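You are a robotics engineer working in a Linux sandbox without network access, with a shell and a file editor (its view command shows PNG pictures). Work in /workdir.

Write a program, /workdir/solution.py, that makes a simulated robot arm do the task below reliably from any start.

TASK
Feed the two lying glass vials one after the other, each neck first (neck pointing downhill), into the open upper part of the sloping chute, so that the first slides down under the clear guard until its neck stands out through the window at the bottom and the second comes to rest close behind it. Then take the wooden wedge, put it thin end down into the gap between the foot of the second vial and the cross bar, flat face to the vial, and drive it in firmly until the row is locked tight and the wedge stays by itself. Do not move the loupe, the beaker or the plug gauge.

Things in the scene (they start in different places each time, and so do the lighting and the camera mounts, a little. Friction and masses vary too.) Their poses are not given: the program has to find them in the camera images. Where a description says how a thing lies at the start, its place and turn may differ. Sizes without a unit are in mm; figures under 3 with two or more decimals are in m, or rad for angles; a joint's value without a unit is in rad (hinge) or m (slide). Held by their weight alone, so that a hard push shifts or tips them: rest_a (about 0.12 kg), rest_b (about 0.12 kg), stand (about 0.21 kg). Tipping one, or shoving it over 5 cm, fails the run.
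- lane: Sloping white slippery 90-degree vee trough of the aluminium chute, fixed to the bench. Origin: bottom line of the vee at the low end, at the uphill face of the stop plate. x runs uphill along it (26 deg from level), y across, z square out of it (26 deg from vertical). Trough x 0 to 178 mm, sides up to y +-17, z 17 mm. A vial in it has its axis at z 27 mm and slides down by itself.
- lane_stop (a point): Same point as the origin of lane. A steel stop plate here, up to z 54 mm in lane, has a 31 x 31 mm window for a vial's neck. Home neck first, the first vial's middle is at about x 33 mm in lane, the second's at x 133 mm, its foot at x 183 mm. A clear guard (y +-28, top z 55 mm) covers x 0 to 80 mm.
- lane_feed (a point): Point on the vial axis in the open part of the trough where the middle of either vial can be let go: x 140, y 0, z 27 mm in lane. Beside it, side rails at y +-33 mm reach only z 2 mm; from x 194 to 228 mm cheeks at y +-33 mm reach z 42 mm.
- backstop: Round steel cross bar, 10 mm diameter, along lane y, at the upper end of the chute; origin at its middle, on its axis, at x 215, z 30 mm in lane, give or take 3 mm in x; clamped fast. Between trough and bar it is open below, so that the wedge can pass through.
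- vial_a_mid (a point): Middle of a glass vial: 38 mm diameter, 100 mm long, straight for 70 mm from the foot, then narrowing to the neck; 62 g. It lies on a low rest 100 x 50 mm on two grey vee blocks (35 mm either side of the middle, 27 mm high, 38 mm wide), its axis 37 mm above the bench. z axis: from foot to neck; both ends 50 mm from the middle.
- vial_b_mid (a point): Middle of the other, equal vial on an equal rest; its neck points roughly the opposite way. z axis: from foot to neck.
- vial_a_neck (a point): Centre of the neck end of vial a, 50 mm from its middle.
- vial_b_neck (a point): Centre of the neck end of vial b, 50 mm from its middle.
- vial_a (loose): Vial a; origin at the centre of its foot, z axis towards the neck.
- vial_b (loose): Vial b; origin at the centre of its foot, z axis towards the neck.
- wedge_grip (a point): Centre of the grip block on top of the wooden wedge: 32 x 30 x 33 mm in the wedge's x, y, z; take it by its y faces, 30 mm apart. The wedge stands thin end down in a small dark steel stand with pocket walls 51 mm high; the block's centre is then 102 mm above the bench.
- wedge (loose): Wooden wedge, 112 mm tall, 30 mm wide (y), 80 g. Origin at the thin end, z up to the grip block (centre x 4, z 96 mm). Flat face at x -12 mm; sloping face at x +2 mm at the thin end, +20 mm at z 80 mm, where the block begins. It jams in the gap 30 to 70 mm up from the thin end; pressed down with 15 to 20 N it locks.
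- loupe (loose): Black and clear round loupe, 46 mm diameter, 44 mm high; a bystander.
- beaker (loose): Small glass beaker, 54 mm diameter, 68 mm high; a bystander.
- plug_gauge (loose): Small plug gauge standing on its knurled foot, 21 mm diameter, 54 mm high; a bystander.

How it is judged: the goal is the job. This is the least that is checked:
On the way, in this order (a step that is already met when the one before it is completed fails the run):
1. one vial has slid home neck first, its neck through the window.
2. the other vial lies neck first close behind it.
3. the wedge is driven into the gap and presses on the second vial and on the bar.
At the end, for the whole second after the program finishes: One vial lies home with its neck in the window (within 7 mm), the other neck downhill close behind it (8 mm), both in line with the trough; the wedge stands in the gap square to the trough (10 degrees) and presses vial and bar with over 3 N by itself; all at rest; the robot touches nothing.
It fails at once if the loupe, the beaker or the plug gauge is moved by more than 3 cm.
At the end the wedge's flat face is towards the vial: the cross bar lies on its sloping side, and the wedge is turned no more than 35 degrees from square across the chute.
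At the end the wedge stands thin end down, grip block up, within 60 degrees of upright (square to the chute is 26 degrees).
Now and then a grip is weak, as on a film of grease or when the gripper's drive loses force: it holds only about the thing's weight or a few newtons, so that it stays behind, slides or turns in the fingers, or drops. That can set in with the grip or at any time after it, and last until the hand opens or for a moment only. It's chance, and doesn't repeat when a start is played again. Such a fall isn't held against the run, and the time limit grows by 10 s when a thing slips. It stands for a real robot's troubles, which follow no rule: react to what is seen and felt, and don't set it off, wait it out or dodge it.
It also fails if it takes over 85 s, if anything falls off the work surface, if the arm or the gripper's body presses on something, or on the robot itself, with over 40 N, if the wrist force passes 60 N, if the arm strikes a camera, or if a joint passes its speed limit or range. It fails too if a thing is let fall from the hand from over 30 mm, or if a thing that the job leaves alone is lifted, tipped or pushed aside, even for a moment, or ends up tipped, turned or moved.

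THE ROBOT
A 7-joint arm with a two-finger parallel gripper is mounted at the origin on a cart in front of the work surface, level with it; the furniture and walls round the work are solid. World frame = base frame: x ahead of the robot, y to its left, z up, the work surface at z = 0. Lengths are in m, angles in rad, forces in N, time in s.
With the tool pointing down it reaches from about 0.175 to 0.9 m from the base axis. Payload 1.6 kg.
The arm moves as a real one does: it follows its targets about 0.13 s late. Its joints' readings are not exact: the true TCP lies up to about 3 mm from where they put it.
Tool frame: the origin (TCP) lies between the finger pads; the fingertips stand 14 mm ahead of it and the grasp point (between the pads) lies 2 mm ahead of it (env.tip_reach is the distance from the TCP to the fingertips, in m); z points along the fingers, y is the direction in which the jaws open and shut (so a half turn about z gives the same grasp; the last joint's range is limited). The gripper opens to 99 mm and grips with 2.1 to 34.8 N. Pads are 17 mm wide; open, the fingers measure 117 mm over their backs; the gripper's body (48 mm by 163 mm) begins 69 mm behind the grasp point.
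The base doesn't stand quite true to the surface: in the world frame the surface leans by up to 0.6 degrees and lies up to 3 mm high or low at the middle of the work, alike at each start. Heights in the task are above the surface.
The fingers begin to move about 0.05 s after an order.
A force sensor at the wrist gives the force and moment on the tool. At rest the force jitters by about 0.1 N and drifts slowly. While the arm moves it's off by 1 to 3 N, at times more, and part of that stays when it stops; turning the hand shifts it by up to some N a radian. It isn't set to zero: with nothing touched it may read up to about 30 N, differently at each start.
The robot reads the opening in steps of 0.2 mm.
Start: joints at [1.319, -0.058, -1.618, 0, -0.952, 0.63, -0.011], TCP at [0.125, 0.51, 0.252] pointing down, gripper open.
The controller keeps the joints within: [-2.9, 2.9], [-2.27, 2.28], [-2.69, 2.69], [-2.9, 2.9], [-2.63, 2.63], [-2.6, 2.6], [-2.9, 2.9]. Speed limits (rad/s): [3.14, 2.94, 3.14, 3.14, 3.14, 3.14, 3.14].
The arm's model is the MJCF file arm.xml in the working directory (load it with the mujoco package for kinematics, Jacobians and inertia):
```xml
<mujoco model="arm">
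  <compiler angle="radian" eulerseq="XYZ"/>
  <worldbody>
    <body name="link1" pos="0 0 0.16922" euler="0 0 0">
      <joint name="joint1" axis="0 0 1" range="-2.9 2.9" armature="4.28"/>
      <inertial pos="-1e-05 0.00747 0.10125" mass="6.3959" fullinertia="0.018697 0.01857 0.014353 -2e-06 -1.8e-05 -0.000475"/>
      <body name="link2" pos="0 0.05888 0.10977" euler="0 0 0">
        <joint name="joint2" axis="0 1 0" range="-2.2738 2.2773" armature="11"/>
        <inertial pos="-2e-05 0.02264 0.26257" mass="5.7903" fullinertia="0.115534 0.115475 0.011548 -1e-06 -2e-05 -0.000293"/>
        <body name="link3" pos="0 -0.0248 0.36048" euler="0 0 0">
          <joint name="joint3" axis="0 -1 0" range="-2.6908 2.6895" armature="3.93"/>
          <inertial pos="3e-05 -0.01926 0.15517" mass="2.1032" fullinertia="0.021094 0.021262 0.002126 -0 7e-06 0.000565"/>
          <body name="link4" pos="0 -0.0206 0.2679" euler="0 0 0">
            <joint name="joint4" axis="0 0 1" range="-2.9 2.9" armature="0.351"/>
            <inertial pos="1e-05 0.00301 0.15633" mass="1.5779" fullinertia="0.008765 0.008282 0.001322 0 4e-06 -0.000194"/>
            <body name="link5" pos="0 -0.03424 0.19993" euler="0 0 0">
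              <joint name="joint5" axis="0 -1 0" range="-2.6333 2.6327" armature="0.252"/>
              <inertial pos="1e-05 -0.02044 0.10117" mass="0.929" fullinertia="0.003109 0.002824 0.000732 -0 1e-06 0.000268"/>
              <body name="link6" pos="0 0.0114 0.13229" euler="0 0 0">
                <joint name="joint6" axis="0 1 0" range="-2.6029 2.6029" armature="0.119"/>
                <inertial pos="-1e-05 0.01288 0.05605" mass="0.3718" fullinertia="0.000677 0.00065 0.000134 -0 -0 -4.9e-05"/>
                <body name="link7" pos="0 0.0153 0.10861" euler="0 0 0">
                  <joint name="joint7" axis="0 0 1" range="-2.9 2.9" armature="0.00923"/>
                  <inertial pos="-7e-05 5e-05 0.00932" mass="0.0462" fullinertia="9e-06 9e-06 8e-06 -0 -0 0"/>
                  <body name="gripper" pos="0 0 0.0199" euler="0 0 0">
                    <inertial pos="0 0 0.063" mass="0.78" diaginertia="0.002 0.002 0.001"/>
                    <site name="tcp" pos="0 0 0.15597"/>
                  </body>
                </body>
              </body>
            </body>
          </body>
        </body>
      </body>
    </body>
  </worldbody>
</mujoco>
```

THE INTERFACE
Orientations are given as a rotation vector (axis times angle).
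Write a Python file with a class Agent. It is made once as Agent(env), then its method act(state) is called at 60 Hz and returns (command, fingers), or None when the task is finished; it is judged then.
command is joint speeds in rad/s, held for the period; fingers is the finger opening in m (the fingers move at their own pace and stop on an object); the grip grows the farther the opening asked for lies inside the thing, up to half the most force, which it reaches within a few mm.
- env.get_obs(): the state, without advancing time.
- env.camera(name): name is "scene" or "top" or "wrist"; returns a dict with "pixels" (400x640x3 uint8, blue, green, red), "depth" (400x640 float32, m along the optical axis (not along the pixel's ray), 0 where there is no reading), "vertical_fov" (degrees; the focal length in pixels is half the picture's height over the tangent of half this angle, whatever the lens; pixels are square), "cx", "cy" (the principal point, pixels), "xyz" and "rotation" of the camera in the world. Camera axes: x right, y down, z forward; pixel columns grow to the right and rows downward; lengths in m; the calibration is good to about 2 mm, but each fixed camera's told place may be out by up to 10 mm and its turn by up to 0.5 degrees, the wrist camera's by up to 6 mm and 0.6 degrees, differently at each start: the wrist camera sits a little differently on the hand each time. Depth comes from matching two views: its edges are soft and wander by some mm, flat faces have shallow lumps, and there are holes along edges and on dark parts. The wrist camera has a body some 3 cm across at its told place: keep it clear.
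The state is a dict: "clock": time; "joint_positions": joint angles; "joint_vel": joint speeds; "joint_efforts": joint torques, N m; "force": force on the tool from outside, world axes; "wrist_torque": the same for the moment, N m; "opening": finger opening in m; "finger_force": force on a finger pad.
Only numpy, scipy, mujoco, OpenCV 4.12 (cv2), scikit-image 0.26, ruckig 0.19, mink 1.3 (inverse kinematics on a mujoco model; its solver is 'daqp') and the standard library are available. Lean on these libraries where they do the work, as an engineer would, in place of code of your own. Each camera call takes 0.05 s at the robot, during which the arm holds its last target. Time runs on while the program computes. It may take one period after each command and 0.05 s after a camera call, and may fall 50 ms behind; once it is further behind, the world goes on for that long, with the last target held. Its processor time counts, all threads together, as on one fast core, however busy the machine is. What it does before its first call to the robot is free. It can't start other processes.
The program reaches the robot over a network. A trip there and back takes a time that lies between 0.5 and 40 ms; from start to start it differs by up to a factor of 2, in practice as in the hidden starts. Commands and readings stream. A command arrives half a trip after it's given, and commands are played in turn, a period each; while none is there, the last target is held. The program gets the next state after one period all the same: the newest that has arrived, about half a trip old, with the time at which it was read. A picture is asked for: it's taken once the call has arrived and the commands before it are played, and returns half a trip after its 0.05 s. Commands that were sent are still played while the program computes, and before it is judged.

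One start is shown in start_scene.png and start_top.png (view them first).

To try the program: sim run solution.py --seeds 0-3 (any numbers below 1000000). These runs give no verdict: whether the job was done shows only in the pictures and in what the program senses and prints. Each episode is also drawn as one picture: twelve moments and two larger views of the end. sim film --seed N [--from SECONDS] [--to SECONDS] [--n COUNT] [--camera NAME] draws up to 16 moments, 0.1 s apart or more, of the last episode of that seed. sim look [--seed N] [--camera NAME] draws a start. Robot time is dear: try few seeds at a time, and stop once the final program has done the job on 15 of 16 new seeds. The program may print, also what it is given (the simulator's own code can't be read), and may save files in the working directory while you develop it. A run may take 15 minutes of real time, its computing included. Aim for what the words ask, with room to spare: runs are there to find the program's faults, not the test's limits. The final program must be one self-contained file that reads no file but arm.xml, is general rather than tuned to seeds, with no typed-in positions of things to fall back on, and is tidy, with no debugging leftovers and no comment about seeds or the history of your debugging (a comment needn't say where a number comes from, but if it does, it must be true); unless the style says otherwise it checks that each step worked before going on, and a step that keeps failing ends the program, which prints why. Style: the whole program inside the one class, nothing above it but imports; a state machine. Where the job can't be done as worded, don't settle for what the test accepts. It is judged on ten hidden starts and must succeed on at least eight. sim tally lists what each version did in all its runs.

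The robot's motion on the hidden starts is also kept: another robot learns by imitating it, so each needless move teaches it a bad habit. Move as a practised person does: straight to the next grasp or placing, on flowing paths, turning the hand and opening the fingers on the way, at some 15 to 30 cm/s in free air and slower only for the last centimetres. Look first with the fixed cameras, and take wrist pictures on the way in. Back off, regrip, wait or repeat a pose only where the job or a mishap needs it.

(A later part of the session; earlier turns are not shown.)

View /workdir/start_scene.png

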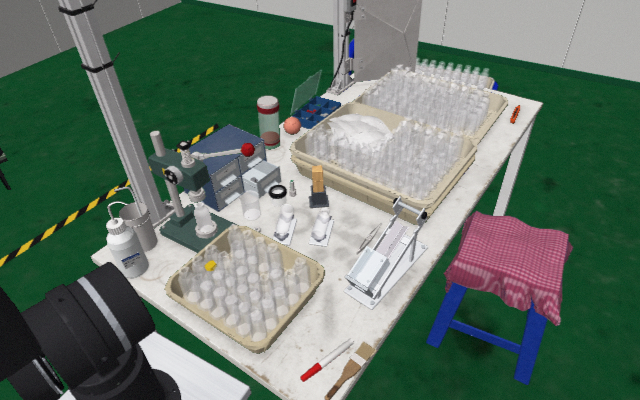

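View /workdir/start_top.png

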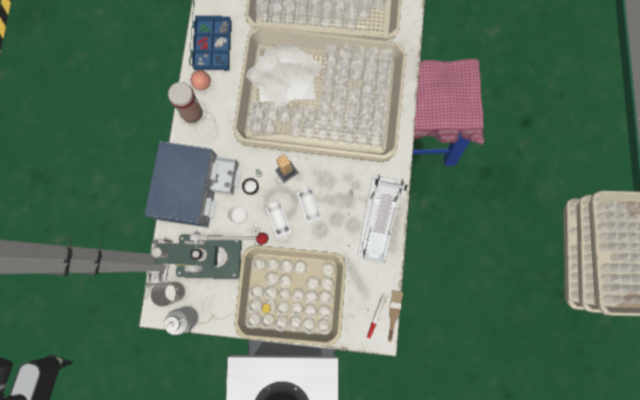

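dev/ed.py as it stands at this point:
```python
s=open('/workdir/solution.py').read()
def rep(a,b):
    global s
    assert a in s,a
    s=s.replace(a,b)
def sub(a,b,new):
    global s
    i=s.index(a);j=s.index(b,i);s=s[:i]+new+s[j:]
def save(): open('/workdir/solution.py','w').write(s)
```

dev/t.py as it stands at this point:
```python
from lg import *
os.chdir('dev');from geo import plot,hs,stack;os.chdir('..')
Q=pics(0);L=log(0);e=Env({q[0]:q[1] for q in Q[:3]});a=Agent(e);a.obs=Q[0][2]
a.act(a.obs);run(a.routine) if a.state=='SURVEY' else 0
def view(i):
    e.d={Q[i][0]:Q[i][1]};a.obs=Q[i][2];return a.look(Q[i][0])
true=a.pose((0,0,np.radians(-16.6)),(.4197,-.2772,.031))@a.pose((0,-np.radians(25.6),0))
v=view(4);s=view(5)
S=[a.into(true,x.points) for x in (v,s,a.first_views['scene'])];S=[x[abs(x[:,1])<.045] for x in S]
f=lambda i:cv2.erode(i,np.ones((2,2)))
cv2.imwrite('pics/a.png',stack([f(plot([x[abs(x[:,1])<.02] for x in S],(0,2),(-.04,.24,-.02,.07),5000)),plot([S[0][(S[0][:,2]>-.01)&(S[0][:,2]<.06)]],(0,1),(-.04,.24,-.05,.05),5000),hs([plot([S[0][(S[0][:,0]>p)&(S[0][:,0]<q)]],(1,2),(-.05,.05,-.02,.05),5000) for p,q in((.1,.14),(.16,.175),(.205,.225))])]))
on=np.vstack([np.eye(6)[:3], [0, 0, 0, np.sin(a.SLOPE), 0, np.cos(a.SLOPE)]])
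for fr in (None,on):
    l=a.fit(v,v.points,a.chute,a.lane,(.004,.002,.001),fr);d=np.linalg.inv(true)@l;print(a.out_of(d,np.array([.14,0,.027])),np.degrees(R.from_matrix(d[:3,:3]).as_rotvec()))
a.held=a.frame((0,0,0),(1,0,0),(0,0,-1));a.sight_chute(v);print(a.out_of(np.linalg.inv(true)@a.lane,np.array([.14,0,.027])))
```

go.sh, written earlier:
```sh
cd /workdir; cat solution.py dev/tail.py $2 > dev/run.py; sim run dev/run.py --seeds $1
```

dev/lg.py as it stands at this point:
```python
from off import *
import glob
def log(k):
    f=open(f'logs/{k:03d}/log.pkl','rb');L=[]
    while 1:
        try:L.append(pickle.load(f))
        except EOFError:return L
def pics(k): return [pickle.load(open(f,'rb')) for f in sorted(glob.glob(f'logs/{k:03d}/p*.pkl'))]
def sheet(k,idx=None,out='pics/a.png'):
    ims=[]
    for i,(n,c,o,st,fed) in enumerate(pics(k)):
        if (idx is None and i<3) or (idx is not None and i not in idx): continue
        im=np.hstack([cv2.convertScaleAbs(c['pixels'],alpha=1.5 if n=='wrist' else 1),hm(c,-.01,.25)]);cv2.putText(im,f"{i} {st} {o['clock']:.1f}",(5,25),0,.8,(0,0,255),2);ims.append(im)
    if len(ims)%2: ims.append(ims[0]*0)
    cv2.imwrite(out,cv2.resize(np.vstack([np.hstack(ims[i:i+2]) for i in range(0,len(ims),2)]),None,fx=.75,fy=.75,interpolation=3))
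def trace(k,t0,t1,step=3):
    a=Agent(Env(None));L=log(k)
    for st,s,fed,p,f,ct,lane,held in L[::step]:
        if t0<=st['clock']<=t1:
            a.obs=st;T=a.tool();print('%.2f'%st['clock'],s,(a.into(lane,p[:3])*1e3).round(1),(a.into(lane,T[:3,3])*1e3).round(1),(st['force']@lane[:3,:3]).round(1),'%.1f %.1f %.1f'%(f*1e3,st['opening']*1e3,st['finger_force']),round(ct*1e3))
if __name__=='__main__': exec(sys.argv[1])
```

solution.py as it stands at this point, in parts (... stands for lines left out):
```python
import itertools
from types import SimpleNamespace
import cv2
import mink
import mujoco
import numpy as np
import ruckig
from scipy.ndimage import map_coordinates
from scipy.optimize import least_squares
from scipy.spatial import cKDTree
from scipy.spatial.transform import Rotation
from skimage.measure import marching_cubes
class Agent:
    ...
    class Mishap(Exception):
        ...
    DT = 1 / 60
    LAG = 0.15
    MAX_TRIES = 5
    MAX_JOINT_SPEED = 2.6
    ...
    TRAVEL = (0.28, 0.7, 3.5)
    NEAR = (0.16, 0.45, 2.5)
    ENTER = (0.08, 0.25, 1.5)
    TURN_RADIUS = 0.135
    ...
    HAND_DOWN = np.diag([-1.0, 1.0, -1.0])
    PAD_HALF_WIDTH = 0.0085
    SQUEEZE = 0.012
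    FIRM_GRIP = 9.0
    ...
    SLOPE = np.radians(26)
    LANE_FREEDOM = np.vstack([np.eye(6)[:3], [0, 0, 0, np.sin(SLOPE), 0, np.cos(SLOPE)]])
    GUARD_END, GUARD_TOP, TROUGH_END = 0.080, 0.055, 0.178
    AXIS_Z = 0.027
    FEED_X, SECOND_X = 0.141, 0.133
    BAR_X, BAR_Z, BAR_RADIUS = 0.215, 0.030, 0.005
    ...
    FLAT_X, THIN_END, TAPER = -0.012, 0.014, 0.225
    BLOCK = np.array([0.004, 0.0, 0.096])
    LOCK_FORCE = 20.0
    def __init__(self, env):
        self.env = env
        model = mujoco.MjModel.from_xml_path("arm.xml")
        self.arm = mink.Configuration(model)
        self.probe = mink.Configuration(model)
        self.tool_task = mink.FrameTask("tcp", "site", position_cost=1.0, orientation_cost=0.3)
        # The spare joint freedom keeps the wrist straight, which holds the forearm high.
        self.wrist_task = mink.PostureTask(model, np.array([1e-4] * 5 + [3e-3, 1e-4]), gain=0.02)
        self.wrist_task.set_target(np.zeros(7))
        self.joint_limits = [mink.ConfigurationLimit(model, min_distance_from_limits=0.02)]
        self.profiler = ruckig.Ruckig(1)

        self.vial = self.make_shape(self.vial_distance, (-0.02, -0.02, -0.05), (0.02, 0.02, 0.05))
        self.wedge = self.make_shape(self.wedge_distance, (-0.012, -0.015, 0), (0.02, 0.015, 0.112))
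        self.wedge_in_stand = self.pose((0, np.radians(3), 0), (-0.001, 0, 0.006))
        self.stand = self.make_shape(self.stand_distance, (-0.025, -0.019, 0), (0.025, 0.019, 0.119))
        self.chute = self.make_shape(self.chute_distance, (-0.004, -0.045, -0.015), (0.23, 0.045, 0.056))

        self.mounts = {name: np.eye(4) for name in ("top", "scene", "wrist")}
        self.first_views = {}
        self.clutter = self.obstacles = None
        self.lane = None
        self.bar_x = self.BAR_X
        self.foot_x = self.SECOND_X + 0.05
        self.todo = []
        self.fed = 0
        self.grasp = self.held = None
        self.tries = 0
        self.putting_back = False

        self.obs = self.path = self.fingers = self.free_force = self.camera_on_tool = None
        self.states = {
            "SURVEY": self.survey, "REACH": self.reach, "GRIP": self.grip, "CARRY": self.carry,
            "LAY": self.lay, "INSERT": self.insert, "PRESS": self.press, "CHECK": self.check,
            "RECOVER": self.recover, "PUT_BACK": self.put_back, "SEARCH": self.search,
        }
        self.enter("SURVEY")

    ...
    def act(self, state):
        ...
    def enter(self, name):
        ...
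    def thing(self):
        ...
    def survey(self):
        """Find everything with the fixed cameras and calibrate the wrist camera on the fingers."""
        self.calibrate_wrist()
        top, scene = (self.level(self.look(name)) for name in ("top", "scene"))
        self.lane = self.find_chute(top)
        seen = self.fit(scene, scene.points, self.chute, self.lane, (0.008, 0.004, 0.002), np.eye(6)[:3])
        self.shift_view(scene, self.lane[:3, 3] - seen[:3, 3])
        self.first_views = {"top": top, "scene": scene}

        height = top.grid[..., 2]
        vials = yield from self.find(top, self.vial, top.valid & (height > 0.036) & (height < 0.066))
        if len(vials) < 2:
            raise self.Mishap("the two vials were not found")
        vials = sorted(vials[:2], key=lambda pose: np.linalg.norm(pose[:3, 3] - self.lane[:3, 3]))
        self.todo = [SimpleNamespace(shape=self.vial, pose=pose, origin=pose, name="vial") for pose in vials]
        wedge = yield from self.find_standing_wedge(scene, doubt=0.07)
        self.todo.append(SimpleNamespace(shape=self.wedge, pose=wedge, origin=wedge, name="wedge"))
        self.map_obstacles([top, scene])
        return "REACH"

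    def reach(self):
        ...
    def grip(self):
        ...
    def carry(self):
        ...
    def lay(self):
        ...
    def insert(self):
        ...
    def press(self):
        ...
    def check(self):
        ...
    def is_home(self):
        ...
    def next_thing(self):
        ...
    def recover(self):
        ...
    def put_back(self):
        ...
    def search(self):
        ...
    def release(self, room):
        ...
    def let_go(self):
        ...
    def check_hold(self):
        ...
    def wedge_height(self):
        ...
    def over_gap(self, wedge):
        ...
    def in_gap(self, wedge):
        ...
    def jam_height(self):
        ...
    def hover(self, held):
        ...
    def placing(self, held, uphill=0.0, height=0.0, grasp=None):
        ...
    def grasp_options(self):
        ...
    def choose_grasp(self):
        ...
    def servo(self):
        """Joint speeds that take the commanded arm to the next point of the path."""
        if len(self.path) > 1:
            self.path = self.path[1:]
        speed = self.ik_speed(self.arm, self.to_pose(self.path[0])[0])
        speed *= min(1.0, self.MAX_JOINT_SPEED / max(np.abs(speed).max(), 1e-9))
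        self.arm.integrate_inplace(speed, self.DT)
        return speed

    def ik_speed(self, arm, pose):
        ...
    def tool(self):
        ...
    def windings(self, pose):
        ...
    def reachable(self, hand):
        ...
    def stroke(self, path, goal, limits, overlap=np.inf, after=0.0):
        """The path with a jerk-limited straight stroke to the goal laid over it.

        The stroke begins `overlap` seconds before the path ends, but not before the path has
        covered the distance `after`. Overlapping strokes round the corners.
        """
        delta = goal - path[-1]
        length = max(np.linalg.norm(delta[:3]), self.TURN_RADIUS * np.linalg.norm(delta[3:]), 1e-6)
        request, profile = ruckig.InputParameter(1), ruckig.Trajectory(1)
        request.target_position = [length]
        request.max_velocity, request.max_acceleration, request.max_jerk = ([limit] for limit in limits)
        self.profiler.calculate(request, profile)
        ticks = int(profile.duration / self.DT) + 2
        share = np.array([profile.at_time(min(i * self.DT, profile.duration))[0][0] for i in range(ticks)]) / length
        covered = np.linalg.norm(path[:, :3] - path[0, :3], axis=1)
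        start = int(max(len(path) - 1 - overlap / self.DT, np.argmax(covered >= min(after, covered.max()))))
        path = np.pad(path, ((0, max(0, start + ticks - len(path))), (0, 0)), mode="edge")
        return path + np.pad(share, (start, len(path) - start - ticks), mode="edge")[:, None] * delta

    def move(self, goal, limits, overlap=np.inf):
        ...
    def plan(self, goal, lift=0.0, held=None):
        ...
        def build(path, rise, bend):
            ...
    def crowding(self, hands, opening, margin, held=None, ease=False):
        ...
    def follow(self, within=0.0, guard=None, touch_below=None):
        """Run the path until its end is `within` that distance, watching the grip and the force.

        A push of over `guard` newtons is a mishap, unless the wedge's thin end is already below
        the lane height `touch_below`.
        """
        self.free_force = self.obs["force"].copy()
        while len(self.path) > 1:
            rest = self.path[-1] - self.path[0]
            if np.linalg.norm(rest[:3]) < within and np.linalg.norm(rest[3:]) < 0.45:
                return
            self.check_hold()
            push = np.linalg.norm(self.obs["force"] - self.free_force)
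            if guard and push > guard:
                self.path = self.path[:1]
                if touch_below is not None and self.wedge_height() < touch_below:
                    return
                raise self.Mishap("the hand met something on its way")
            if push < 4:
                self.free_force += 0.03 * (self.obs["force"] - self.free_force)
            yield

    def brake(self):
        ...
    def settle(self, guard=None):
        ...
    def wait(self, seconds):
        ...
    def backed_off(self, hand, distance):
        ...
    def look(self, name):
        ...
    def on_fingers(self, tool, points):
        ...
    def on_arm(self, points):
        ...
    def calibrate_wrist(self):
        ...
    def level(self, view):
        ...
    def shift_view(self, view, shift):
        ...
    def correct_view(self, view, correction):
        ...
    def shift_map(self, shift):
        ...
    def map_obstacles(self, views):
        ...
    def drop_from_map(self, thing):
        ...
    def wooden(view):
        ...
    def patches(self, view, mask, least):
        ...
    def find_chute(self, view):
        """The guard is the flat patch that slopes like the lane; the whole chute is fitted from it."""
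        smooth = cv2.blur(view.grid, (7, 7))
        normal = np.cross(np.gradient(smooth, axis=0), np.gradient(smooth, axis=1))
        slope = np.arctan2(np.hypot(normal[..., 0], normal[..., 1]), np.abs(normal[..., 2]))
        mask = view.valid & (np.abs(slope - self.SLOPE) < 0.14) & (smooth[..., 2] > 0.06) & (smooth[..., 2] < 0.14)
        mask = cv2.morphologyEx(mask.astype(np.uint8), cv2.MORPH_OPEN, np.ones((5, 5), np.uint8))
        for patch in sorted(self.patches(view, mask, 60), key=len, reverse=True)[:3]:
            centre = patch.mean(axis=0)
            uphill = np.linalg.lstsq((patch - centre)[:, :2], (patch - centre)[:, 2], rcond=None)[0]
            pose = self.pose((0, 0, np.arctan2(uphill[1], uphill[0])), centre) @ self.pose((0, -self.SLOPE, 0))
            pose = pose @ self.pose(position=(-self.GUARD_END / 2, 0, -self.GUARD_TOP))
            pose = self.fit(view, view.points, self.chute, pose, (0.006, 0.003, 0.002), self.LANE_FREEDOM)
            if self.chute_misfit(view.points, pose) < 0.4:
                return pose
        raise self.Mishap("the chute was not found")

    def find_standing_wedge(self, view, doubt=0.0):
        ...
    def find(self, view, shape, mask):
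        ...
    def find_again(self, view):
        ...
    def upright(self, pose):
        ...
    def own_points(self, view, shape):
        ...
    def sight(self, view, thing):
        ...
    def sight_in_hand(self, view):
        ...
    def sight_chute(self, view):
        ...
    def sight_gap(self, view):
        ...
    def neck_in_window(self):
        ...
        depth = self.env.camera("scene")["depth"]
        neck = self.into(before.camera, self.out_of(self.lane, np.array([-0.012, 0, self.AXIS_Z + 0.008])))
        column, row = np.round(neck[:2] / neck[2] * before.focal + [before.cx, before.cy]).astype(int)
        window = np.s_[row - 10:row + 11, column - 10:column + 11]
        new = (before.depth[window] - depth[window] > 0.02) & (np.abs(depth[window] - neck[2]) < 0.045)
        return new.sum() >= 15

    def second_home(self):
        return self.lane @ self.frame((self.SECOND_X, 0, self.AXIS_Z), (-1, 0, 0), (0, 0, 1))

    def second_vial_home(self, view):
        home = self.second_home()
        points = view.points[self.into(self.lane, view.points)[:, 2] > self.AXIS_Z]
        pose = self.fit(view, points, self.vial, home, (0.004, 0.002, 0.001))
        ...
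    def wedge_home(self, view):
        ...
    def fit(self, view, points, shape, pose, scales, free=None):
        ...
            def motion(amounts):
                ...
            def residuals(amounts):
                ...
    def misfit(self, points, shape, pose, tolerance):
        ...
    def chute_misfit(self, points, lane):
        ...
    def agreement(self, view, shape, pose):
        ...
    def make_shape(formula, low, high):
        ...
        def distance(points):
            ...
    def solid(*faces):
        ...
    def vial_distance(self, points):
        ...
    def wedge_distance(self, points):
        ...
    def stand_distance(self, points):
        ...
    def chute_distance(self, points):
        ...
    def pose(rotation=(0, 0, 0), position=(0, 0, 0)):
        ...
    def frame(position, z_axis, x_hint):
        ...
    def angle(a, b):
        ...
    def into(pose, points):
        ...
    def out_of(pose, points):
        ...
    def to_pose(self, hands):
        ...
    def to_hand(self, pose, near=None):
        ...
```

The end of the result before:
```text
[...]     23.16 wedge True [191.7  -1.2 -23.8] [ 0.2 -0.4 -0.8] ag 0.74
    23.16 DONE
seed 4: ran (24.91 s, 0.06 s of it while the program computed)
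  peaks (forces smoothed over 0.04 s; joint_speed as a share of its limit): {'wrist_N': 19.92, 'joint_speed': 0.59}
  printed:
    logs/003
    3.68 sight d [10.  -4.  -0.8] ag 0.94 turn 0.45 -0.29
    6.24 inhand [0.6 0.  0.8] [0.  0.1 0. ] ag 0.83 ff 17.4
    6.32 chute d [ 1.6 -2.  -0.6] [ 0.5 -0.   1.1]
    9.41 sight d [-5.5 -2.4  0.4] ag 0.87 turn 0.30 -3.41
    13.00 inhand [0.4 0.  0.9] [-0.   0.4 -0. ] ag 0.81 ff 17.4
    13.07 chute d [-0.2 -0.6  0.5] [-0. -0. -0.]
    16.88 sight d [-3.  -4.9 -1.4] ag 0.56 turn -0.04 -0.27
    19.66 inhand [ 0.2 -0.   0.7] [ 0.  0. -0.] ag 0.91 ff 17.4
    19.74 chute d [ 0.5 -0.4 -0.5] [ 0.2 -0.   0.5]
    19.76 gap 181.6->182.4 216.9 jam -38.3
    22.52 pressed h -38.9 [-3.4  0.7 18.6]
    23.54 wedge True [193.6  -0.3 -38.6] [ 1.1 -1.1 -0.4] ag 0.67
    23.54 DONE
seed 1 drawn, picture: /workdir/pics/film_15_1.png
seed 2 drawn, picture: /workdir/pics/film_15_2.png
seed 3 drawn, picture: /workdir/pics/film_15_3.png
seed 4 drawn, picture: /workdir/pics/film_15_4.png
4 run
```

```bash
cd /workdir; cat >> dev/lg.py <<'E'
E
cat > dev/sp.py <<'E'
from lg import *
a=Agent(Env(None));ims=[]
for k in map(int,sys.argv[1:]):
    L=log(k);T=[];P=[];V=[];F=[]
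    for st,*r in L:
        a.obs=st;T.append(st['clock']);P.append(a.tool()[:3,3]);V.append(np.abs(st['joint_vel']).max());F.append(st['opening'])
    T=np.array(T);P=np.array(P);sp=np.linalg.norm(P[4:]-P[:-4],axis=1)/np.maximum(T[4:]-T[:-4],1e-3)
    sc=1500/max(26,T[-1]);im=np.full((300,1900,3),255,np.uint8)
    for y in(.1,.2,.3):cv2.line(im,(0,int(290-y*750)),(1500,int(290-y*750)),(220,)*3)
    for t in range(int(T[-1])+1):cv2.putText(im,str(t),(int(t*sc),298),0,.35,(0,0,0))
    for t,y,c in((T[2:-2],sp*750,(200,0,0)),(T,np.array(V)*75,(0,0,220)),(T,np.array(F)*2000,(0,160,0))):cv2.polylines(im,[np.c_[t*sc,290-y].astype(np.int32)],False,c)
    cv2.polylines(im,[np.c_[1750-P[:,1]*400,290-P[:,0]*400].astype(np.int32)],False,(0,0,0));cv2.polylines(im,[np.c_[1750-P[:,1]*400,290-P[:,2]*400].astype(np.int32)],False,(0,120,255))
    ims.append(im);print(k,[(round(l[0]['clock'],1),round(l[5]*1e3)) for l in L if l[5]>.04])
cv2.imwrite('pics/a.png',np.vstack(ims))
E
python dev/sp.py 2 4 5 3
```

View /workdir/pics/a.png

View /workdir/pics/film_15_1.png

```text
2 [(0.0, 419), (0.5, 61), (4.0, 72), (7.2, 46), (9.0, 58), (10.5, 57), (13.4, 42), (13.4, 40), (15.1, 62), (16.8, 54), (20.0, 42), (24.1, 71)]
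4 [(0.0, 382), (0.5, 77), (4.0, 73), (7.4, 45), (7.5, 51), (9.2, 62), (11.3, 55), (14.3, 41), (16.0, 69), (17.5, 55), (17.7, 47), (20.8, 48), (24.8, 62)]
5 [(0.0, 389), (0.5, 61), (3.9, 65), (6.3, 47), (8.0, 49), (9.7, 62), (12.8, 45), (14.6, 61), (16.2, 59), (19.4, 44), (23.2, 76)]
3 [(0.0, 368), (0.5, 61), (3.7, 75), (6.2, 40), (7.9, 70), (9.4, 60), (13.0, 50), (14.8, 68), (16.7, 57), (23.5, 68)]
```

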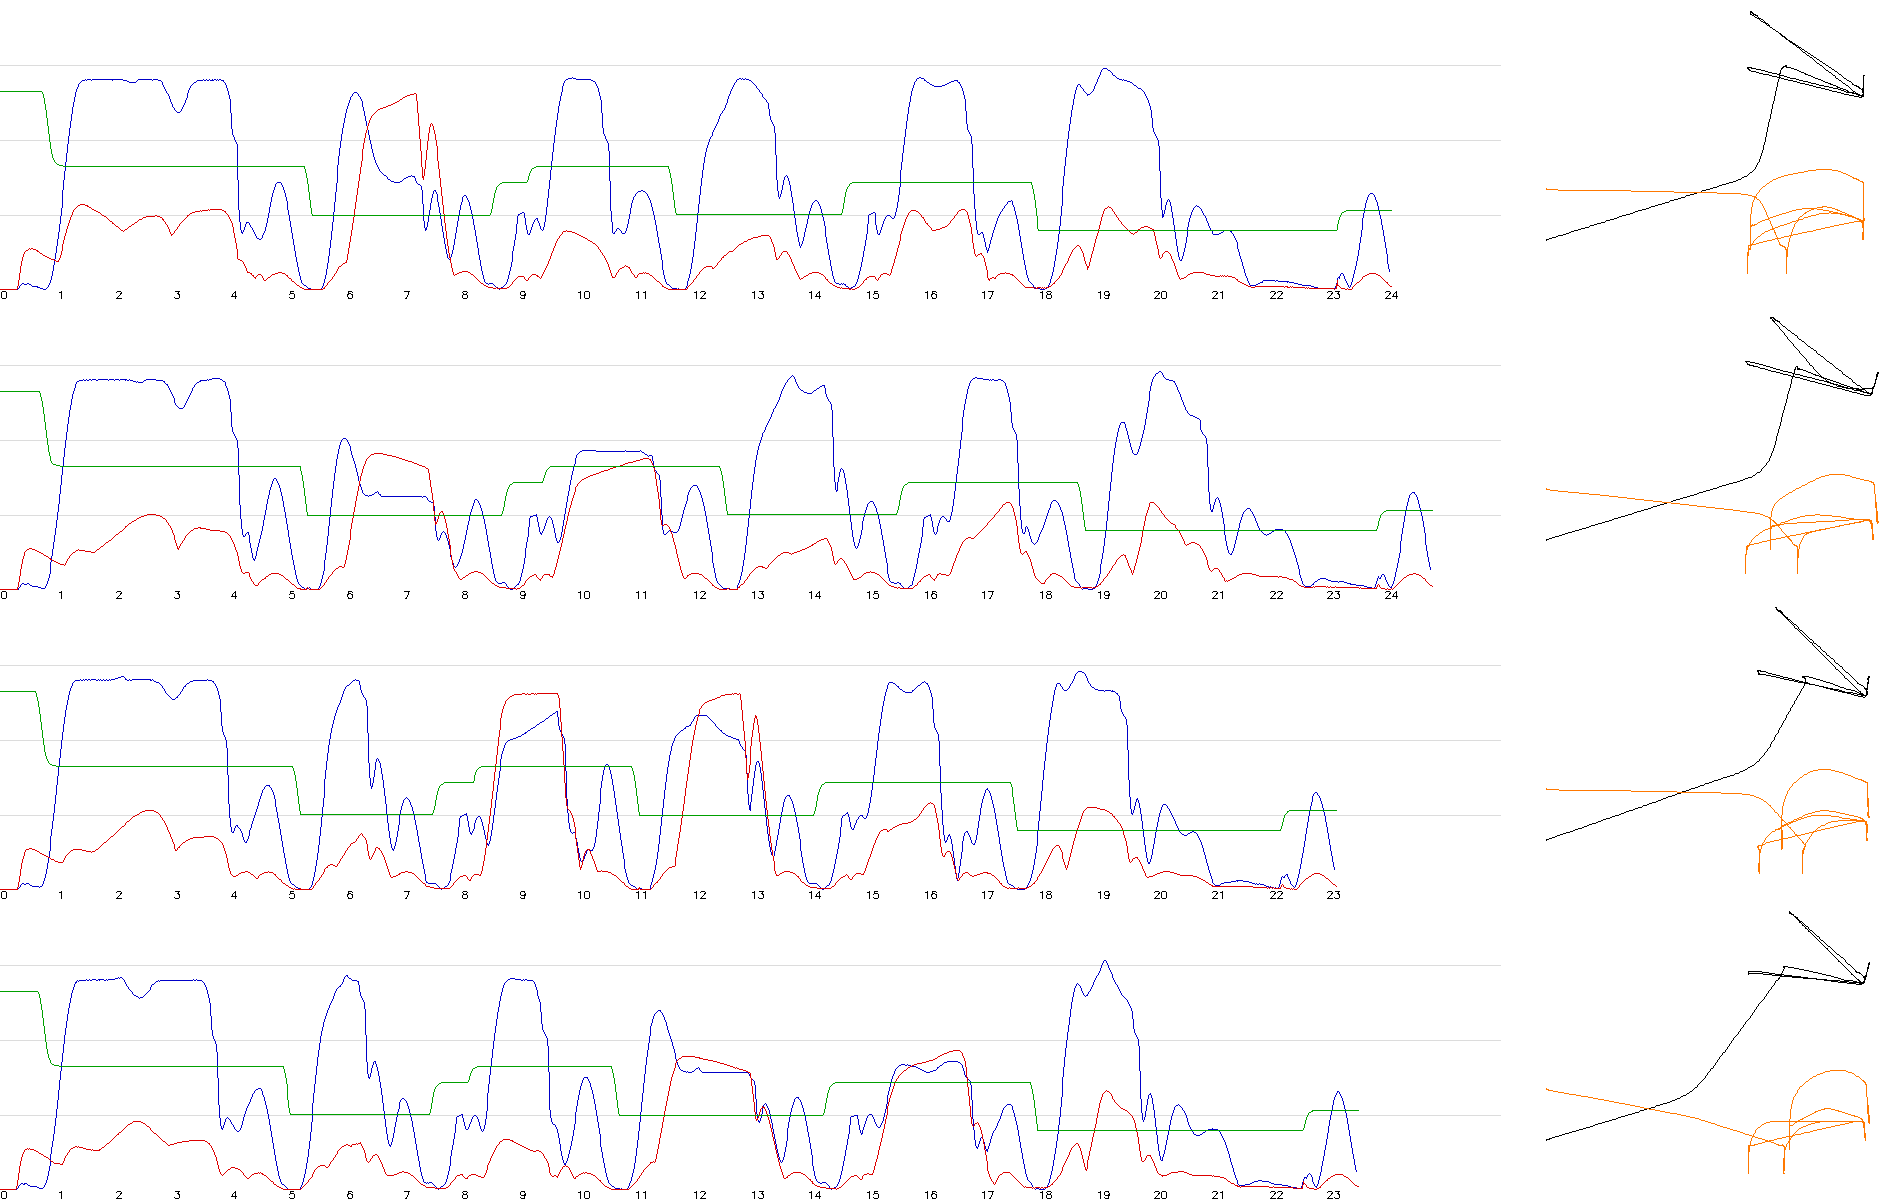

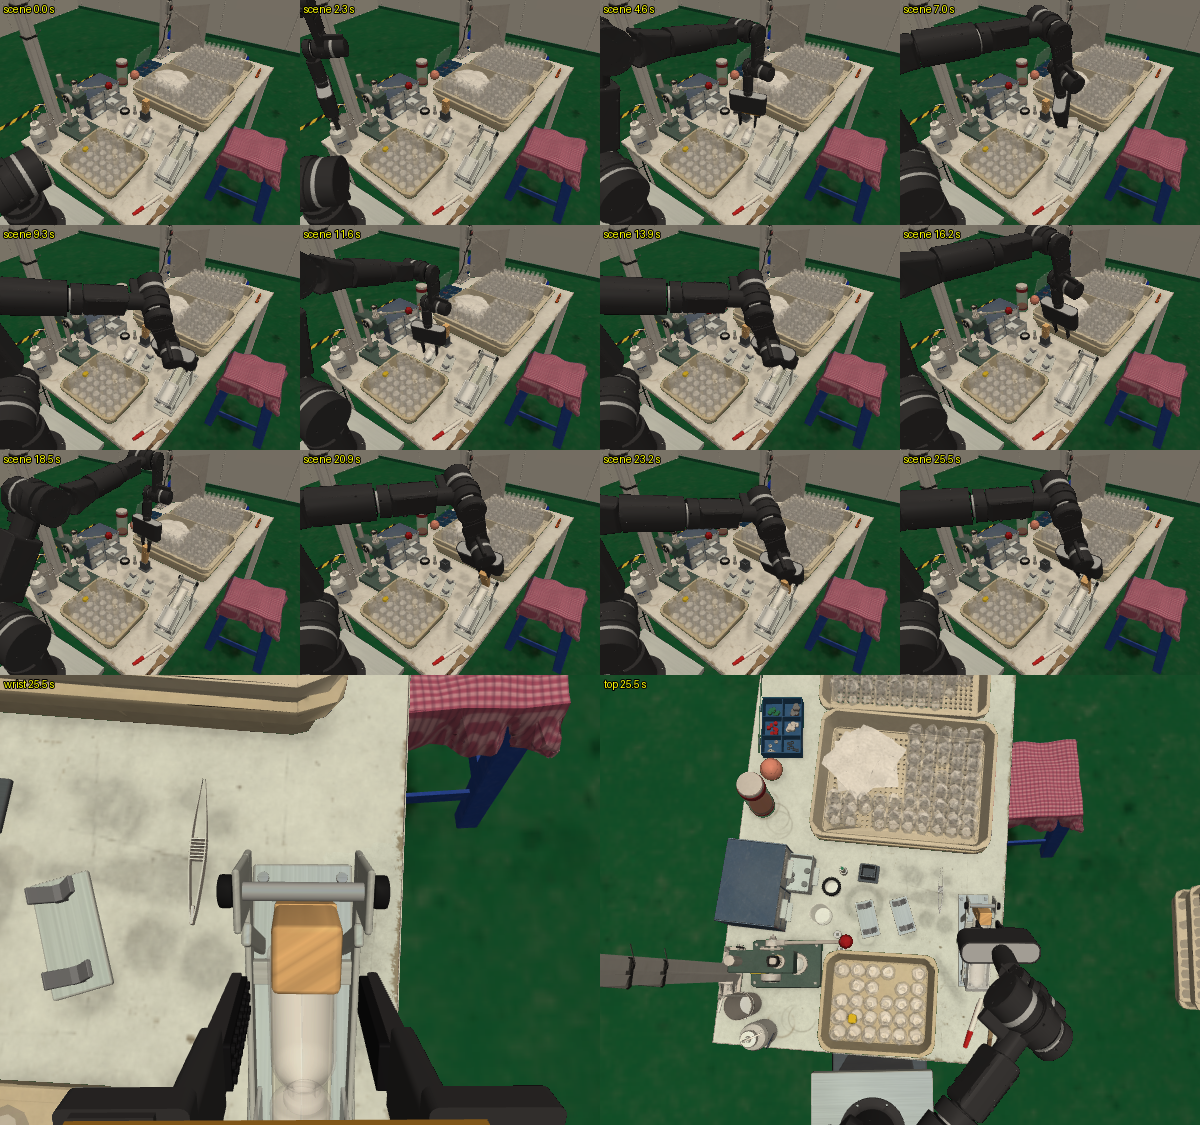

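```bash
cd /workdir/dev; cat > e2.py <<'E'
from ed import *
rep('''        if len(self.path) > 1:
            self.path = self.path[1:]
''','''        travel = np.linalg.norm(self.path[:2, :3][-1] - self.path[0, :3])
        self.wrist_task.gain = min(0.02, 5 * travel)
        if len(self.path) > 1:
            self.path = self.path[1:]
''')
rep(", 3e-3, 1e-4]), gain=0.02)" if 0 else "[3e-3, 1e-4]), gain=0.02)","[3e-3, 1e-4]))")
rep("# The spare joint freedom keeps the wrist straight, which holds the forearm high.","# While travelling, the spare joint freedom straightens the wrist, which holds the forearm high.")
rep('''        length = max(np.linalg.norm(delta[:3]), self.TURN_RADIUS * np.linalg.norm(delta[3:]), 1e-6)
''','''        sweep = np.arctan2(goal[1], goal[0]) - np.arctan2(path[-1, 1], path[-1, 0])
        turn = max(np.linalg.norm(delta[3:]), abs(delta[5] - sweep))
        length = max(np.linalg.norm(delta[:3]), self.TURN_RADIUS * turn, 1e-6)
''')
rep("np.linalg.norm(rest[3:]) < 0.45","np.linalg.norm(rest[3:]) < 0.3")
save()
E
python e2.py
cat > inj.py <<'E'

_Log = Agent
class Agent(_Log):
    """faults: (fed, state, delay, duration, finger offset)"""
    def act(s, st):
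        r = super().act(st)
        if not hasattr(s,'t0'): s.t0={}; s.over=set()
        if r is None: return r
        for i,(fed,state,delay,dur,off) in enumerate(FAULTS):
            if i not in s.t0 and s.fed==fed and s.state==state: s.t0[i]=st['clock']; s.w=s.grasp.width
            if i in s.t0 and i not in s.over and st['clock']>s.t0[i]+delay:
                if st['clock']>s.t0[i]+delay+dur or s.fingers>s.w: s.over.add(i)
                else: return r[0], s.w+off
        return r
E
cat > inj.sh <<'E'
cd /workdir; (cat dev/inj.py; echo "FAULTS=$2") > dev/inj_t.py; sh dev/go.sh $1 dev/inj_t.py
E
sh inj.sh 5 "[(0,'CARRY',0.0,0.7,0.003),(1,'CARRY',0.95,0.3,0.004),(2,'PRESS',0.0,9,-0.0001)]"
```

```text
seed 5: ran (39.91 s)
  peaks (forces smoothed over 0.04 s; joint_speed as a share of its limit): {'wrist_N': 21.15, 'joint_speed': 0.64}
  printed:
    logs/006
    0.0 s, SURVEY: the chute was not found
    4.09 sight d [ 3.2 -2.1 -1.1] ag 0.94 turn -0.17 -0.19
    6.3 s, CARRY: the vial slipped out of the fingers
    6.86 SEARCH
    7.74 find wrist (array([ 0.5558, -0.1145,  0.0342]), array([-0.9934,  0.0957, -0.0634]), array([-0.063,  0.007,  0.998]))
    8.68 sight d [-0.   0.5 -0.1] ag 0.92 turn -0.10 -0.19
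    11.00 inhand [ 0.6 -0.   0.9] [-0.   0.2 -0. ] ag 0.82 ff 17.4
    11.08 chute d [ 0.5 -7.8 -6.5] [-0.8 -0.  -1.6]
    14.10 sight d [ 1.2 -3.3  1.2] ag 0.79 turn -0.20 -3.36
    16.8 s, CARRY: the vial slipped out of the fingers
    17.38 SEARCH
    18.59 find wrist (array([ 0.6145, -0.0541,  0.0237]), array([ 0.7523, -0.5835, -0.3059]), array([ 0.2297, -0.2028,  0.9519]))
    21.21 sight d [-0.5  2.  -0.1] ag 0.95 turn 2.48 -0.22
    24.37 inhand [-1.7  0.   1.5] [ 0.  -0.1  0. ] ag 0.85 ff 17.4
    24.44 chute d [-0.2  0.  -0.3] [-0.1 -0.  -0.2]
    27.41 sight d [-2.4 -8.8 -7.3] ag 0.70 turn -0.00 -0.22
    30.16 inhand [ 0.5 -0.   1.1] [-0.  -0.1 -0. ] ag 0.89 ff 17.4
    30.24 chute d [ 1.5 -0.3  0.1] [0.1 0.  0.2]
    30.26 gap 183.3->181.9 212.6 jam -21.4
    33.4 s, PRESS: the hand went down but the wedge did not take the force
    33.98 SEARCH
    34.86 find wrist (array([ 0.6368, -0.2974,  0.0961]), array([-0.4341,  0.0877,  0.8966]), array([ 0.8754, -0.1941,  0.4428]))
    35.38 sight d [ 0.1  2.2 -0.1] ag 0.85 turn -0.22 -0.22
    37.52 pressed h -24.0 [-2.8 -0.9 19.9]
    38.54 wedge True [192.   -2.2 -24.6] [-0.1 -0.3 -1.2] ag 0.68
    38.54 DONE
seed 5 drawn, picture: /workdir/pics/film_16_5.png
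1 run
```

```bash
cd /workdir; cat > dev/t.py <<'E'
from lg import *
D=[load(k) for k in range(8)]
for k in range(1,len(os.listdir('logs'))):
    Q=pics(k);D.append({q[0]:q[1] for q in Q[:3]}|{'st':Q[0][2]})
a=Agent(Env(None))
of=a.fit
def f(v,p,s,pose,*r):
    o=of(v,p,s,pose,*r);d=np.linalg.inv(pose)@o;print('   moved',(d[:3,3]*1e3).round(1),round(np.degrees(a.angle(pose,o)),1),'z %.4f'%o[2,3],'mis %.2f'%a.chute_misfit(p,o),end='');return o
a.fit=f
for d in D:
    a.env=Env(d);a.obs=d['st'];a.mounts={n:np.eye(4) for n in a.mounts}
    t,s=(a.level(a.look(n)) for n in('top','scene'))
    for v in (t,s):
      try: l=a.find_chute(v);print(az(l[:3,0])[0],end='')
      except Exception as e: print(e,end='')
    print()
E
python dev/t.py
```

```text
   moved [-1.9 -3.2 -0.6] 3.4 z 0.0321 mis 0.28-17.4   moved [ 12.5 -15.9  14.9] 10.3 z 0.0419 mis 0.91the chute was not found
   moved [ 5.3 -0.   1.4] 1.4 z 0.0318 mis 0.28-2.4   moved [1.1 1.4 0.5] 2.8 z 0.0296 mis 0.23-0.9
   moved [ 5.1 -0.7  0.6] 3.3 z 0.0308 mis 0.28-7.7   moved [10.9  2.6  1. ] 1.5 z 0.0297 mis 0.27-7.1
   moved [ 5.5 -4.1  5.7] 9.5 z 0.0352 mis 0.40-19.0   moved [3.9 0.8 0.4] 7.3 z 0.0309 mis 0.30-15.4
   moved [ 4.9 -0.8  0.6] 4.1 z 0.0293 mis 0.26-16.6   moved [  1.  -11.4   5.4] 8.5 z 0.0348 mis 0.48the chute was not found
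   moved [ 9.1 13.   9.6] 8.6 z 0.0397 mis 0.78the chute was not found   moved [0.1 1.  0.6] 5.1 z 0.0282 mis 0.29-10.3
   moved [5.  5.4 5.5] 9.1 z 0.0365 mis 0.43the chute was not found   moved [ 3.2 -0.9  0.6] 7.2 z 0.0296 mis 0.27-9.7
   moved [ 4.6 -1.9  0.8] 8.2 z 0.0298 mis 0.27-12.6   moved [-2.8  0.9  0.5] 2.3 z 0.0278 mis 0.28-12.9
   moved [-1.9 -3.2 -0.6] 3.4 z 0.0321 mis 0.28-17.4   moved [6.2 3.2 3. ] 9.5 z 0.0312 mis 0.29-16.6
   moved [ 5.3 -0.   1.4] 1.4 z 0.0318 mis 0.28-2.4   moved [-3.3  2.6  0.6] 0.8 z 0.0273 mis 0.23-1.2
   moved [ 4.9 -0.8  0.6] 4.1 z 0.0293 mis 0.26-16.6   moved [0.4 1.5 0.9] 7.1 z 0.0297 mis 0.29-15.2
   moved [ 5.5 -4.1  5.7] 9.5 z 0.0352 mis 0.40-19.0   moved [2.5 0.5 1. ] 8.0 z 0.0308 mis 0.30-14.8
   moved [ 5.1 -0.7  0.6] 3.3 z 0.0308 mis 0.28-7.7   moved [10.8  2.3  0.9] 2.8 z 0.0288 mis 0.28-7.5
   moved [ 9.1 13.   9.6] 8.6 z 0.0397 mis 0.78the chute was not found   moved [1.4 3.1 0.8] 1.1 z 0.0297 mis 0.27-12.7
```

```bash
cd /workdir/dev; cat > e3.py <<'E'
from ed import *
sub("            pose = self.pose((0, 0, np.arctan2(uphill","        raise self.Mishap(\"the chute was not found\")",'''            points = view.points[np.linalg.norm(view.points - centre, axis=1) < 0.21]
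            starts = [self.pose((0, 0, np.arctan2(uphill[1], uphill[0]) + turn), centre) @ self.pose((0, -self.SLOPE, 0))
                      @ self.pose(position=(-self.GUARD_END / 2, 0, -self.GUARD_TOP))
                      for turn in np.radians(np.arange(-21, 22, 3))]
            starts.sort(key=lambda pose: self.chute_misfit(points, pose))
            fits = [self.fit(view, points, self.chute, pose, (0.004, 0.003, 0.002), self.LANE_FREEDOM) for pose in starts[:2]]
            lane = min(fits, key=lambda pose: self.chute_misfit(points, pose))
            if self.chute_misfit(points, lane) < 0.4:
                return lane
''')
sub("        seen = self.fit(scene,","        self.first_views = {\"top\"",'''        self.shift_view(scene, self.second_home()[:3, 3] - self.second_home(self.find_chute(scene))[:3, 3])
''')
rep('''    def second_home(self):
        return self.lane @ self.frame(''','''    def second_home(self, lane=None):
        """Where the second vial comes to rest."""
        return (self.lane if lane is None else lane) @ self.frame(''')
rep("        self.map_obstacles([top, scene])\n","        self.map_obstacles([top, scene])\n        self.tries = 0\n")
save()
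E
python e3.py; cd ..; python dev/t.py | sed 's/moved[^]]*\]//g'
```

```text
    0.9 z 0.0326 mis 0.28    3.7 z 0.0321 mis 0.28-17.0    1.2 z 0.0289 mis 0.28    1.5 z 0.0287 mis 0.28-16.1
    1.4 z 0.0291 mis 0.28    1.6 z 0.0320 mis 0.28-2.3    0.4 z 0.0296 mis 0.23    3.3 z 0.0288 mis 0.23-1.3
    0.3 z 0.0307 mis 0.28    3.1 z 0.0311 mis 0.28-8.1    1.7 z 0.0290 mis 0.27    4.6 z 0.0290 mis 0.27-7.4
    0.5 z 0.0295 mis 0.29    2.7 z 0.0305 mis 0.29-16.2    1.4 z 0.0305 mis 0.30    1.3 z 0.0303 mis 0.30-15.3
    1.2 z 0.0278 mis 0.25    1.5 z 0.0288 mis 0.25-16.6    0.9 z 0.0300 mis 0.30    4.1 z 0.0290 mis 0.30-15.4
    3.5 z 0.0288 mis 0.26    1.0 z 0.0284 mis 0.26-11.8    0.7 z 0.0280 mis 0.29    2.6 z 0.0279 mis 0.28-10.9
    2.9 z 0.0293 mis 0.28    0.2 z 0.0297 mis 0.27-10.9    1.0 z 0.0277 mis 0.27    2.4 z 0.0276 mis 0.27-9.9
    1.2 z 0.0282 mis 0.27    4.3 z 0.0275 mis 0.27-12.0    1.1 z 0.0278 mis 0.27    4.1 z 0.0279 mis 0.27-13.2
    0.9 z 0.0326 mis 0.28    3.7 z 0.0321 mis 0.28-17.0    2.0 z 0.0295 mis 0.28    0.9 z 0.0295 mis 0.28-16.1
    1.4 z 0.0291 mis 0.28    1.6 z 0.0320 mis 0.28-2.3    1.3 z 0.0274 mis 0.23    3.8 z 0.0276 mis 0.23-1.2
    1.2 z 0.0278 mis 0.25    1.5 z 0.0288 mis 0.25-16.6    1.8 z 0.0298 mis 0.29    1.3 z 0.0290 mis 0.29-15.0
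    0.5 z 0.0295 mis 0.29    2.7 z 0.0305 mis 0.29-16.2    1.8 z 0.0302 mis 0.29    4.3 z 0.0303 mis 0.29-15.6
    0.3 z 0.0307 mis 0.28    3.1 z 0.0311 mis 0.28-8.1    0.0 z 0.0283 mis 0.27    3.0 z 0.0283 mis 0.27-7.3
    3.5 z 0.0288 mis 0.26    1.0 z 0.0284 mis 0.26-11.8    0.9 z 0.0292 mis 0.28    4.3 z 0.0286 mis 0.27-12.0
```

```bash
cd /workdir/dev; sh inj.sh 6 "[(0,'LAY',0.3,0.4,0.005),(2,'CARRY',0.7,20,0.0000)]"; sh inj.sh 7 "[(2,'CARRY',1.0,0.4,0.005)]"; sh inj.sh 8 "[(1,'CARRY',0.0,20,-0.0003),(2,'CARRY',1.4,0.4,0.005)]"
```

```text
seed 6: ran (35.65 s, 0.08 s of it while the program computed)
  peaks (forces smoothed over 0.04 s; joint_speed as a share of its limit): {'wrist_N': 17.51, 'joint_speed': 0.74}
  printed:
    logs/007
    3.94 sight d [3.4 3.  0.8] ag 0.84 turn -2.87 -0.19
    7.16 inhand [-1.6 -0.   1.2] [-0.  -0.1  0. ] ag 0.92 ff 17.4
    7.24 chute d [ 1.6 -0.3 -1.4] [-0.1 -0.  -0.1]
    8.1 s, LAY: the vial slipped out of the fingers
    8.66 SEARCH
    11.11 sight d [ 1.2 -2.3  1.3] ag 0.81 turn -0.59 -0.19
    13.88 inhand [-0.   0.   1.2] [-0.  -0.1  0. ] ag 0.91 ff 17.4
    13.96 chute d [ 0.9  0.5 -0.2] [ 0. -0.  0.]
    17.03 sight d [-3.2 -2.9 -2.8] ag 0.54 turn -0.16 -0.19
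    19.85 inhand [ 0.2 -0.   1.2] [-0. -0.  0.] ag 0.92 ff 6.8
    19.93 chute d [-0.4 -0.6  0.7] [ 0.3 -0.   0.5]
    19.95 gap 181.2->181.8 217.7 jam -44.5
    23.4 s, PRESS: the hand went down but the wedge did not take the force
    23.92 SEARCH
    24.95 find wrist (array([ 0.619 , -0.2926,  0.075 ]), array([-0.3956,  0.0747,  0.9154]), array([ 0.8973, -0.1812,  0.4026]))
    25.28 sight d [1.5 2.5 0.4] ag 0.82 turn -0.20 -0.18
    26.2 s, REACH: the hand met something on its way
    26.77 SEARCH
    27.69 find wrist (array([ 0.6209, -0.2894,  0.0754]), array([-0.4084,  0.0719,  0.91  ]), array([ 0.8929, -0.1757,  0.4146]))
    27.98 sight d [-0.4 -2.7  0.1] ag 0.85 turn -0.19 -0.18
    28.9 s, REACH: the hand met something on its way
    29.48 SEARCH
    30.39 find wrist (array([ 0.6201, -0.2917,  0.0753]), array([-0.4065,  0.0651,  0.9113]), array([ 0.8925, -0.185 ,  0.4113]))
    30.69 sight d [0.4 2.6 0. ] ag 0.82 turn -0.20 -0.18
    31.6 s, REACH: the hand met something on its way
    32.17 SEARCH
    33.09 find wrist (array([ 0.6208, -0.2894,  0.0754]), array([-0.4077,  0.0711,  0.9104]), array([ 0.8936, -0.1739,  0.4137]))
    33.39 sight d [-1.  -2.  -0.2] ag 0.84 turn -0.19 -0.18
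    34.3 s, REACH: the hand met something on its way
    Giving up: 5 tries at this step failed, the last because the hand met something on its way.
    34.34 FAILED
seed 6 drawn, picture: /workdir/pics/film_17_6.png
1 run
seed 7: ran (52.09 s, 0.09 s of it while the program computed)
  peaks (forces smoothed over 0.04 s; joint_speed as a share of its limit): {'wrist_N': 21.0, 'joint_speed': 0.74}
  printed:
    logs/008
    3.97 sight d [-1.2 -0.1  0.1] ag 0.88 turn -2.78 -0.21
    7.12 inhand [-2.2 -0.   0.9] [-0.  -0.1  0. ] ag 0.89 ff 17.4
    7.19 chute d [ 7.6 -0.9 -0.9] [-0.5 -0.  -1. ]
    10.18 sight d [1.9 0.1 0.5] ag 0.91 turn 0.29 -0.23
    12.93 inhand [-0.6  0.   0.8] [-0.   0.1  0. ] ag 0.88 ff 17.4
    13.00 chute d [-0.7  0.1 -0.4] [-0. -0. -0.]
    16.02 sight d [-3.2 -2.3  0.7] ag 0.68 turn -0.06 -0.23
    18.7 s, CARRY: the wedge is not seen in the hand
    19.03 PUT_BACK
    19.1 s, PUT_BACK: the wedge slipped out of the fingers
    19.60 SEARCH
    20.68 find wrist (array([ 0.622 , -0.1371,  0.0127]), array([-0.2851,  0.9585, -0.0038]), array([-0.9584, -0.285 ,  0.0185]))
    22.82 sight d [ 5.6  2.4 -0.1] ag 0.77 turn -1.27 1.13
    26.09 inhand [-0.5  0.   1. ] [-0.   0.5  0. ] ag 0.75 ff 16.7
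    26.17 chute d [-0.5  2.4  1.7] [-1.   0.  -2.1]
    26.18 gap 182.7->182.7 215.0 jam -28.6
    28.10 SEARCH
    28.98 find wrist (array([ 0.6118, -0.2853,  0.0917]), array([-0.2862, -0.0496,  0.9569]), array([ 0.9362, -0.2269,  0.2683]))
    30.06 sight d [-0.9  2.9  1.1] ag -0.33 turn -0.22 -0.27
    32.12 inhand [0.8 0.  1.1] [0.  3.5 0. ] ag 0.74 ff 17.4
    32.20 chute d [-0.8 -2.8 -2.7] [1. 0. 2.]
    32.22 gap 182.7->182.7 216.5 jam -35.5
    34.87 pressed h -30.7 [-1.1  0.6 19.7]
    35.88 wedge False [175.2  -2.3 -26.2] [-0.  12.5 -0.8] ag 0.49
    36.10 wedge False [175.6   0.3 -26.3] [-0.4 12.3 -0.2] ag 0.61
    36.1 s, CHECK: the wedge has not come to its place in the chute
    36.72 SEARCH
    37.60 find wrist (array([ 0.6062, -0.2928,  0.0811]), array([-0.2243,  0.0578,  0.9728]), array([ 0.9511, -0.2046,  0.2315]))
    38.03 sight d [-0.7 -2.2 -0.1] ag 0.62 turn -0.21 -0.23
    40.08 inhand [ 0.4 -0.   1.2] [0.  3.2 0. ] ag 0.76 ff 17.4
    40.15 chute d [2.8 0.4 0.3] [-0.1 -0.  -0.2]
    40.17 gap 182.7->182.7 213.7 jam -22.9
    43.50 pressed h -31.7 [-1.9  0.2 19.4]
    44.52 wedge False [171.9  -0.2 -27.5] [-0.2 12.6  1.6] ag 0.64
    44.73 wedge False [171.9   0.2 -27.5] [-0.6 12.5 -0.9] ag 0.57
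    44.7 s, CHECK: the wedge has not come to its place in the chute
    45.33 SEARCH
    46.22 find wrist (array([ 0.6069, -0.2933,  0.0802]), array([-0.2369,  0.0627,  0.9695]), array([ 0.943 , -0.2253,  0.245 ]))
    46.65 sight d [-0.4 -1.9 -0. ] ag 0.66 turn -0.24 -0.24
    48.68 inhand [ 0.6 -0.   1.1] [-0.   4.4 -0. ] ag 0.75 ff 17.4
    48.77 chute d [-4.5  1.3  0.2] [-0.6 -0.  -1.1]
    48.78 gap 182.7->182.7 218.2 jam -42.7
    49.40 inhand [ 0.  -0.   0.1] [-0.   0.1  0. ] ag 0.77 ff 17.4
    50.8 s, INSERT: the hand met something on its way
    Giving up: 5 tries at this step failed, the last because the hand met something on its way.
    50.78 FAILED
seed 7 drawn, picture: /workdir/pics/film_18_7.png
1 run
seed 8: stopped at 32.67 s: the force at the wrist passed 60 N (32.67 s, 0.05 s of it while the program computed)
  peaks (forces smoothed over 0.04 s; joint_speed as a share of its limit): {'wrist_N': 64.29, 'joint_speed': 0.83}
  printed:
    logs/009
    4.00 sight d [-2.2  4.8  0.2] ag 0.95 turn 0.05 -0.08
    6.50 inhand [ 0.3 -0.   2.8] [ 0.   0.2 -0. ] ag 0.90 ff 17.4
    6.58 chute d [-0.5 -2.2 -2.1] [-0.1  0.  -0.1]
    9.62 sight d [ 4.2  1.7 -0.3] ag 0.83 turn -0.17 -3.22
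    12.9 s, CARRY: the vial is not seen in the hand
    13.25 PUT_BACK
    15.47 inhand [ 0.7  0.  45.6] [ 0.   0.7 -0. ] ag 0.93 ff 0.0
    16.5 s, PUT_BACK: the vial is not seen in the hand
    17.15 SEARCH
    18.23 find wrist (array([ 0.5449, -0.0324,  0.0343]), array([ 0.9819, -0.1832, -0.0482]), array([ 0.0477, -0.007 ,  0.9988]))
    19.03 sight d [ 0.1 -0.  -0.2] ag 0.97 turn -0.18 -3.22
    22.30 inhand [ 1.  -0.   0.8] [-0.   0.2 -0. ] ag 0.86 ff 17.4
    22.38 chute d [-0.3  0.8 -0.2] [-0.1  0.  -0.2]
    25.95 sight d [-8.5 -1.9 -5.2] ag 0.48 turn -0.28 -0.08
    29.0 s, CARRY: the wedge is not seen in the hand
    29.33 PUT_BACK
    29.4 s, PUT_BACK: the wedge slipped out of the fingers
    29.92 SEARCH
    31.00 find wrist None
    31.33 find top (array([ 0.414 , -0.1885,  0.0263]), array([ 0.9275, -0.2591, -0.2696]), array([ 0.2657,  0.964 , -0.0124]))
    32.6 s, REACH: the hand met something on its way
seed 8 drawn, picture: /workdir/pics/film_19_8.png
1 run
```

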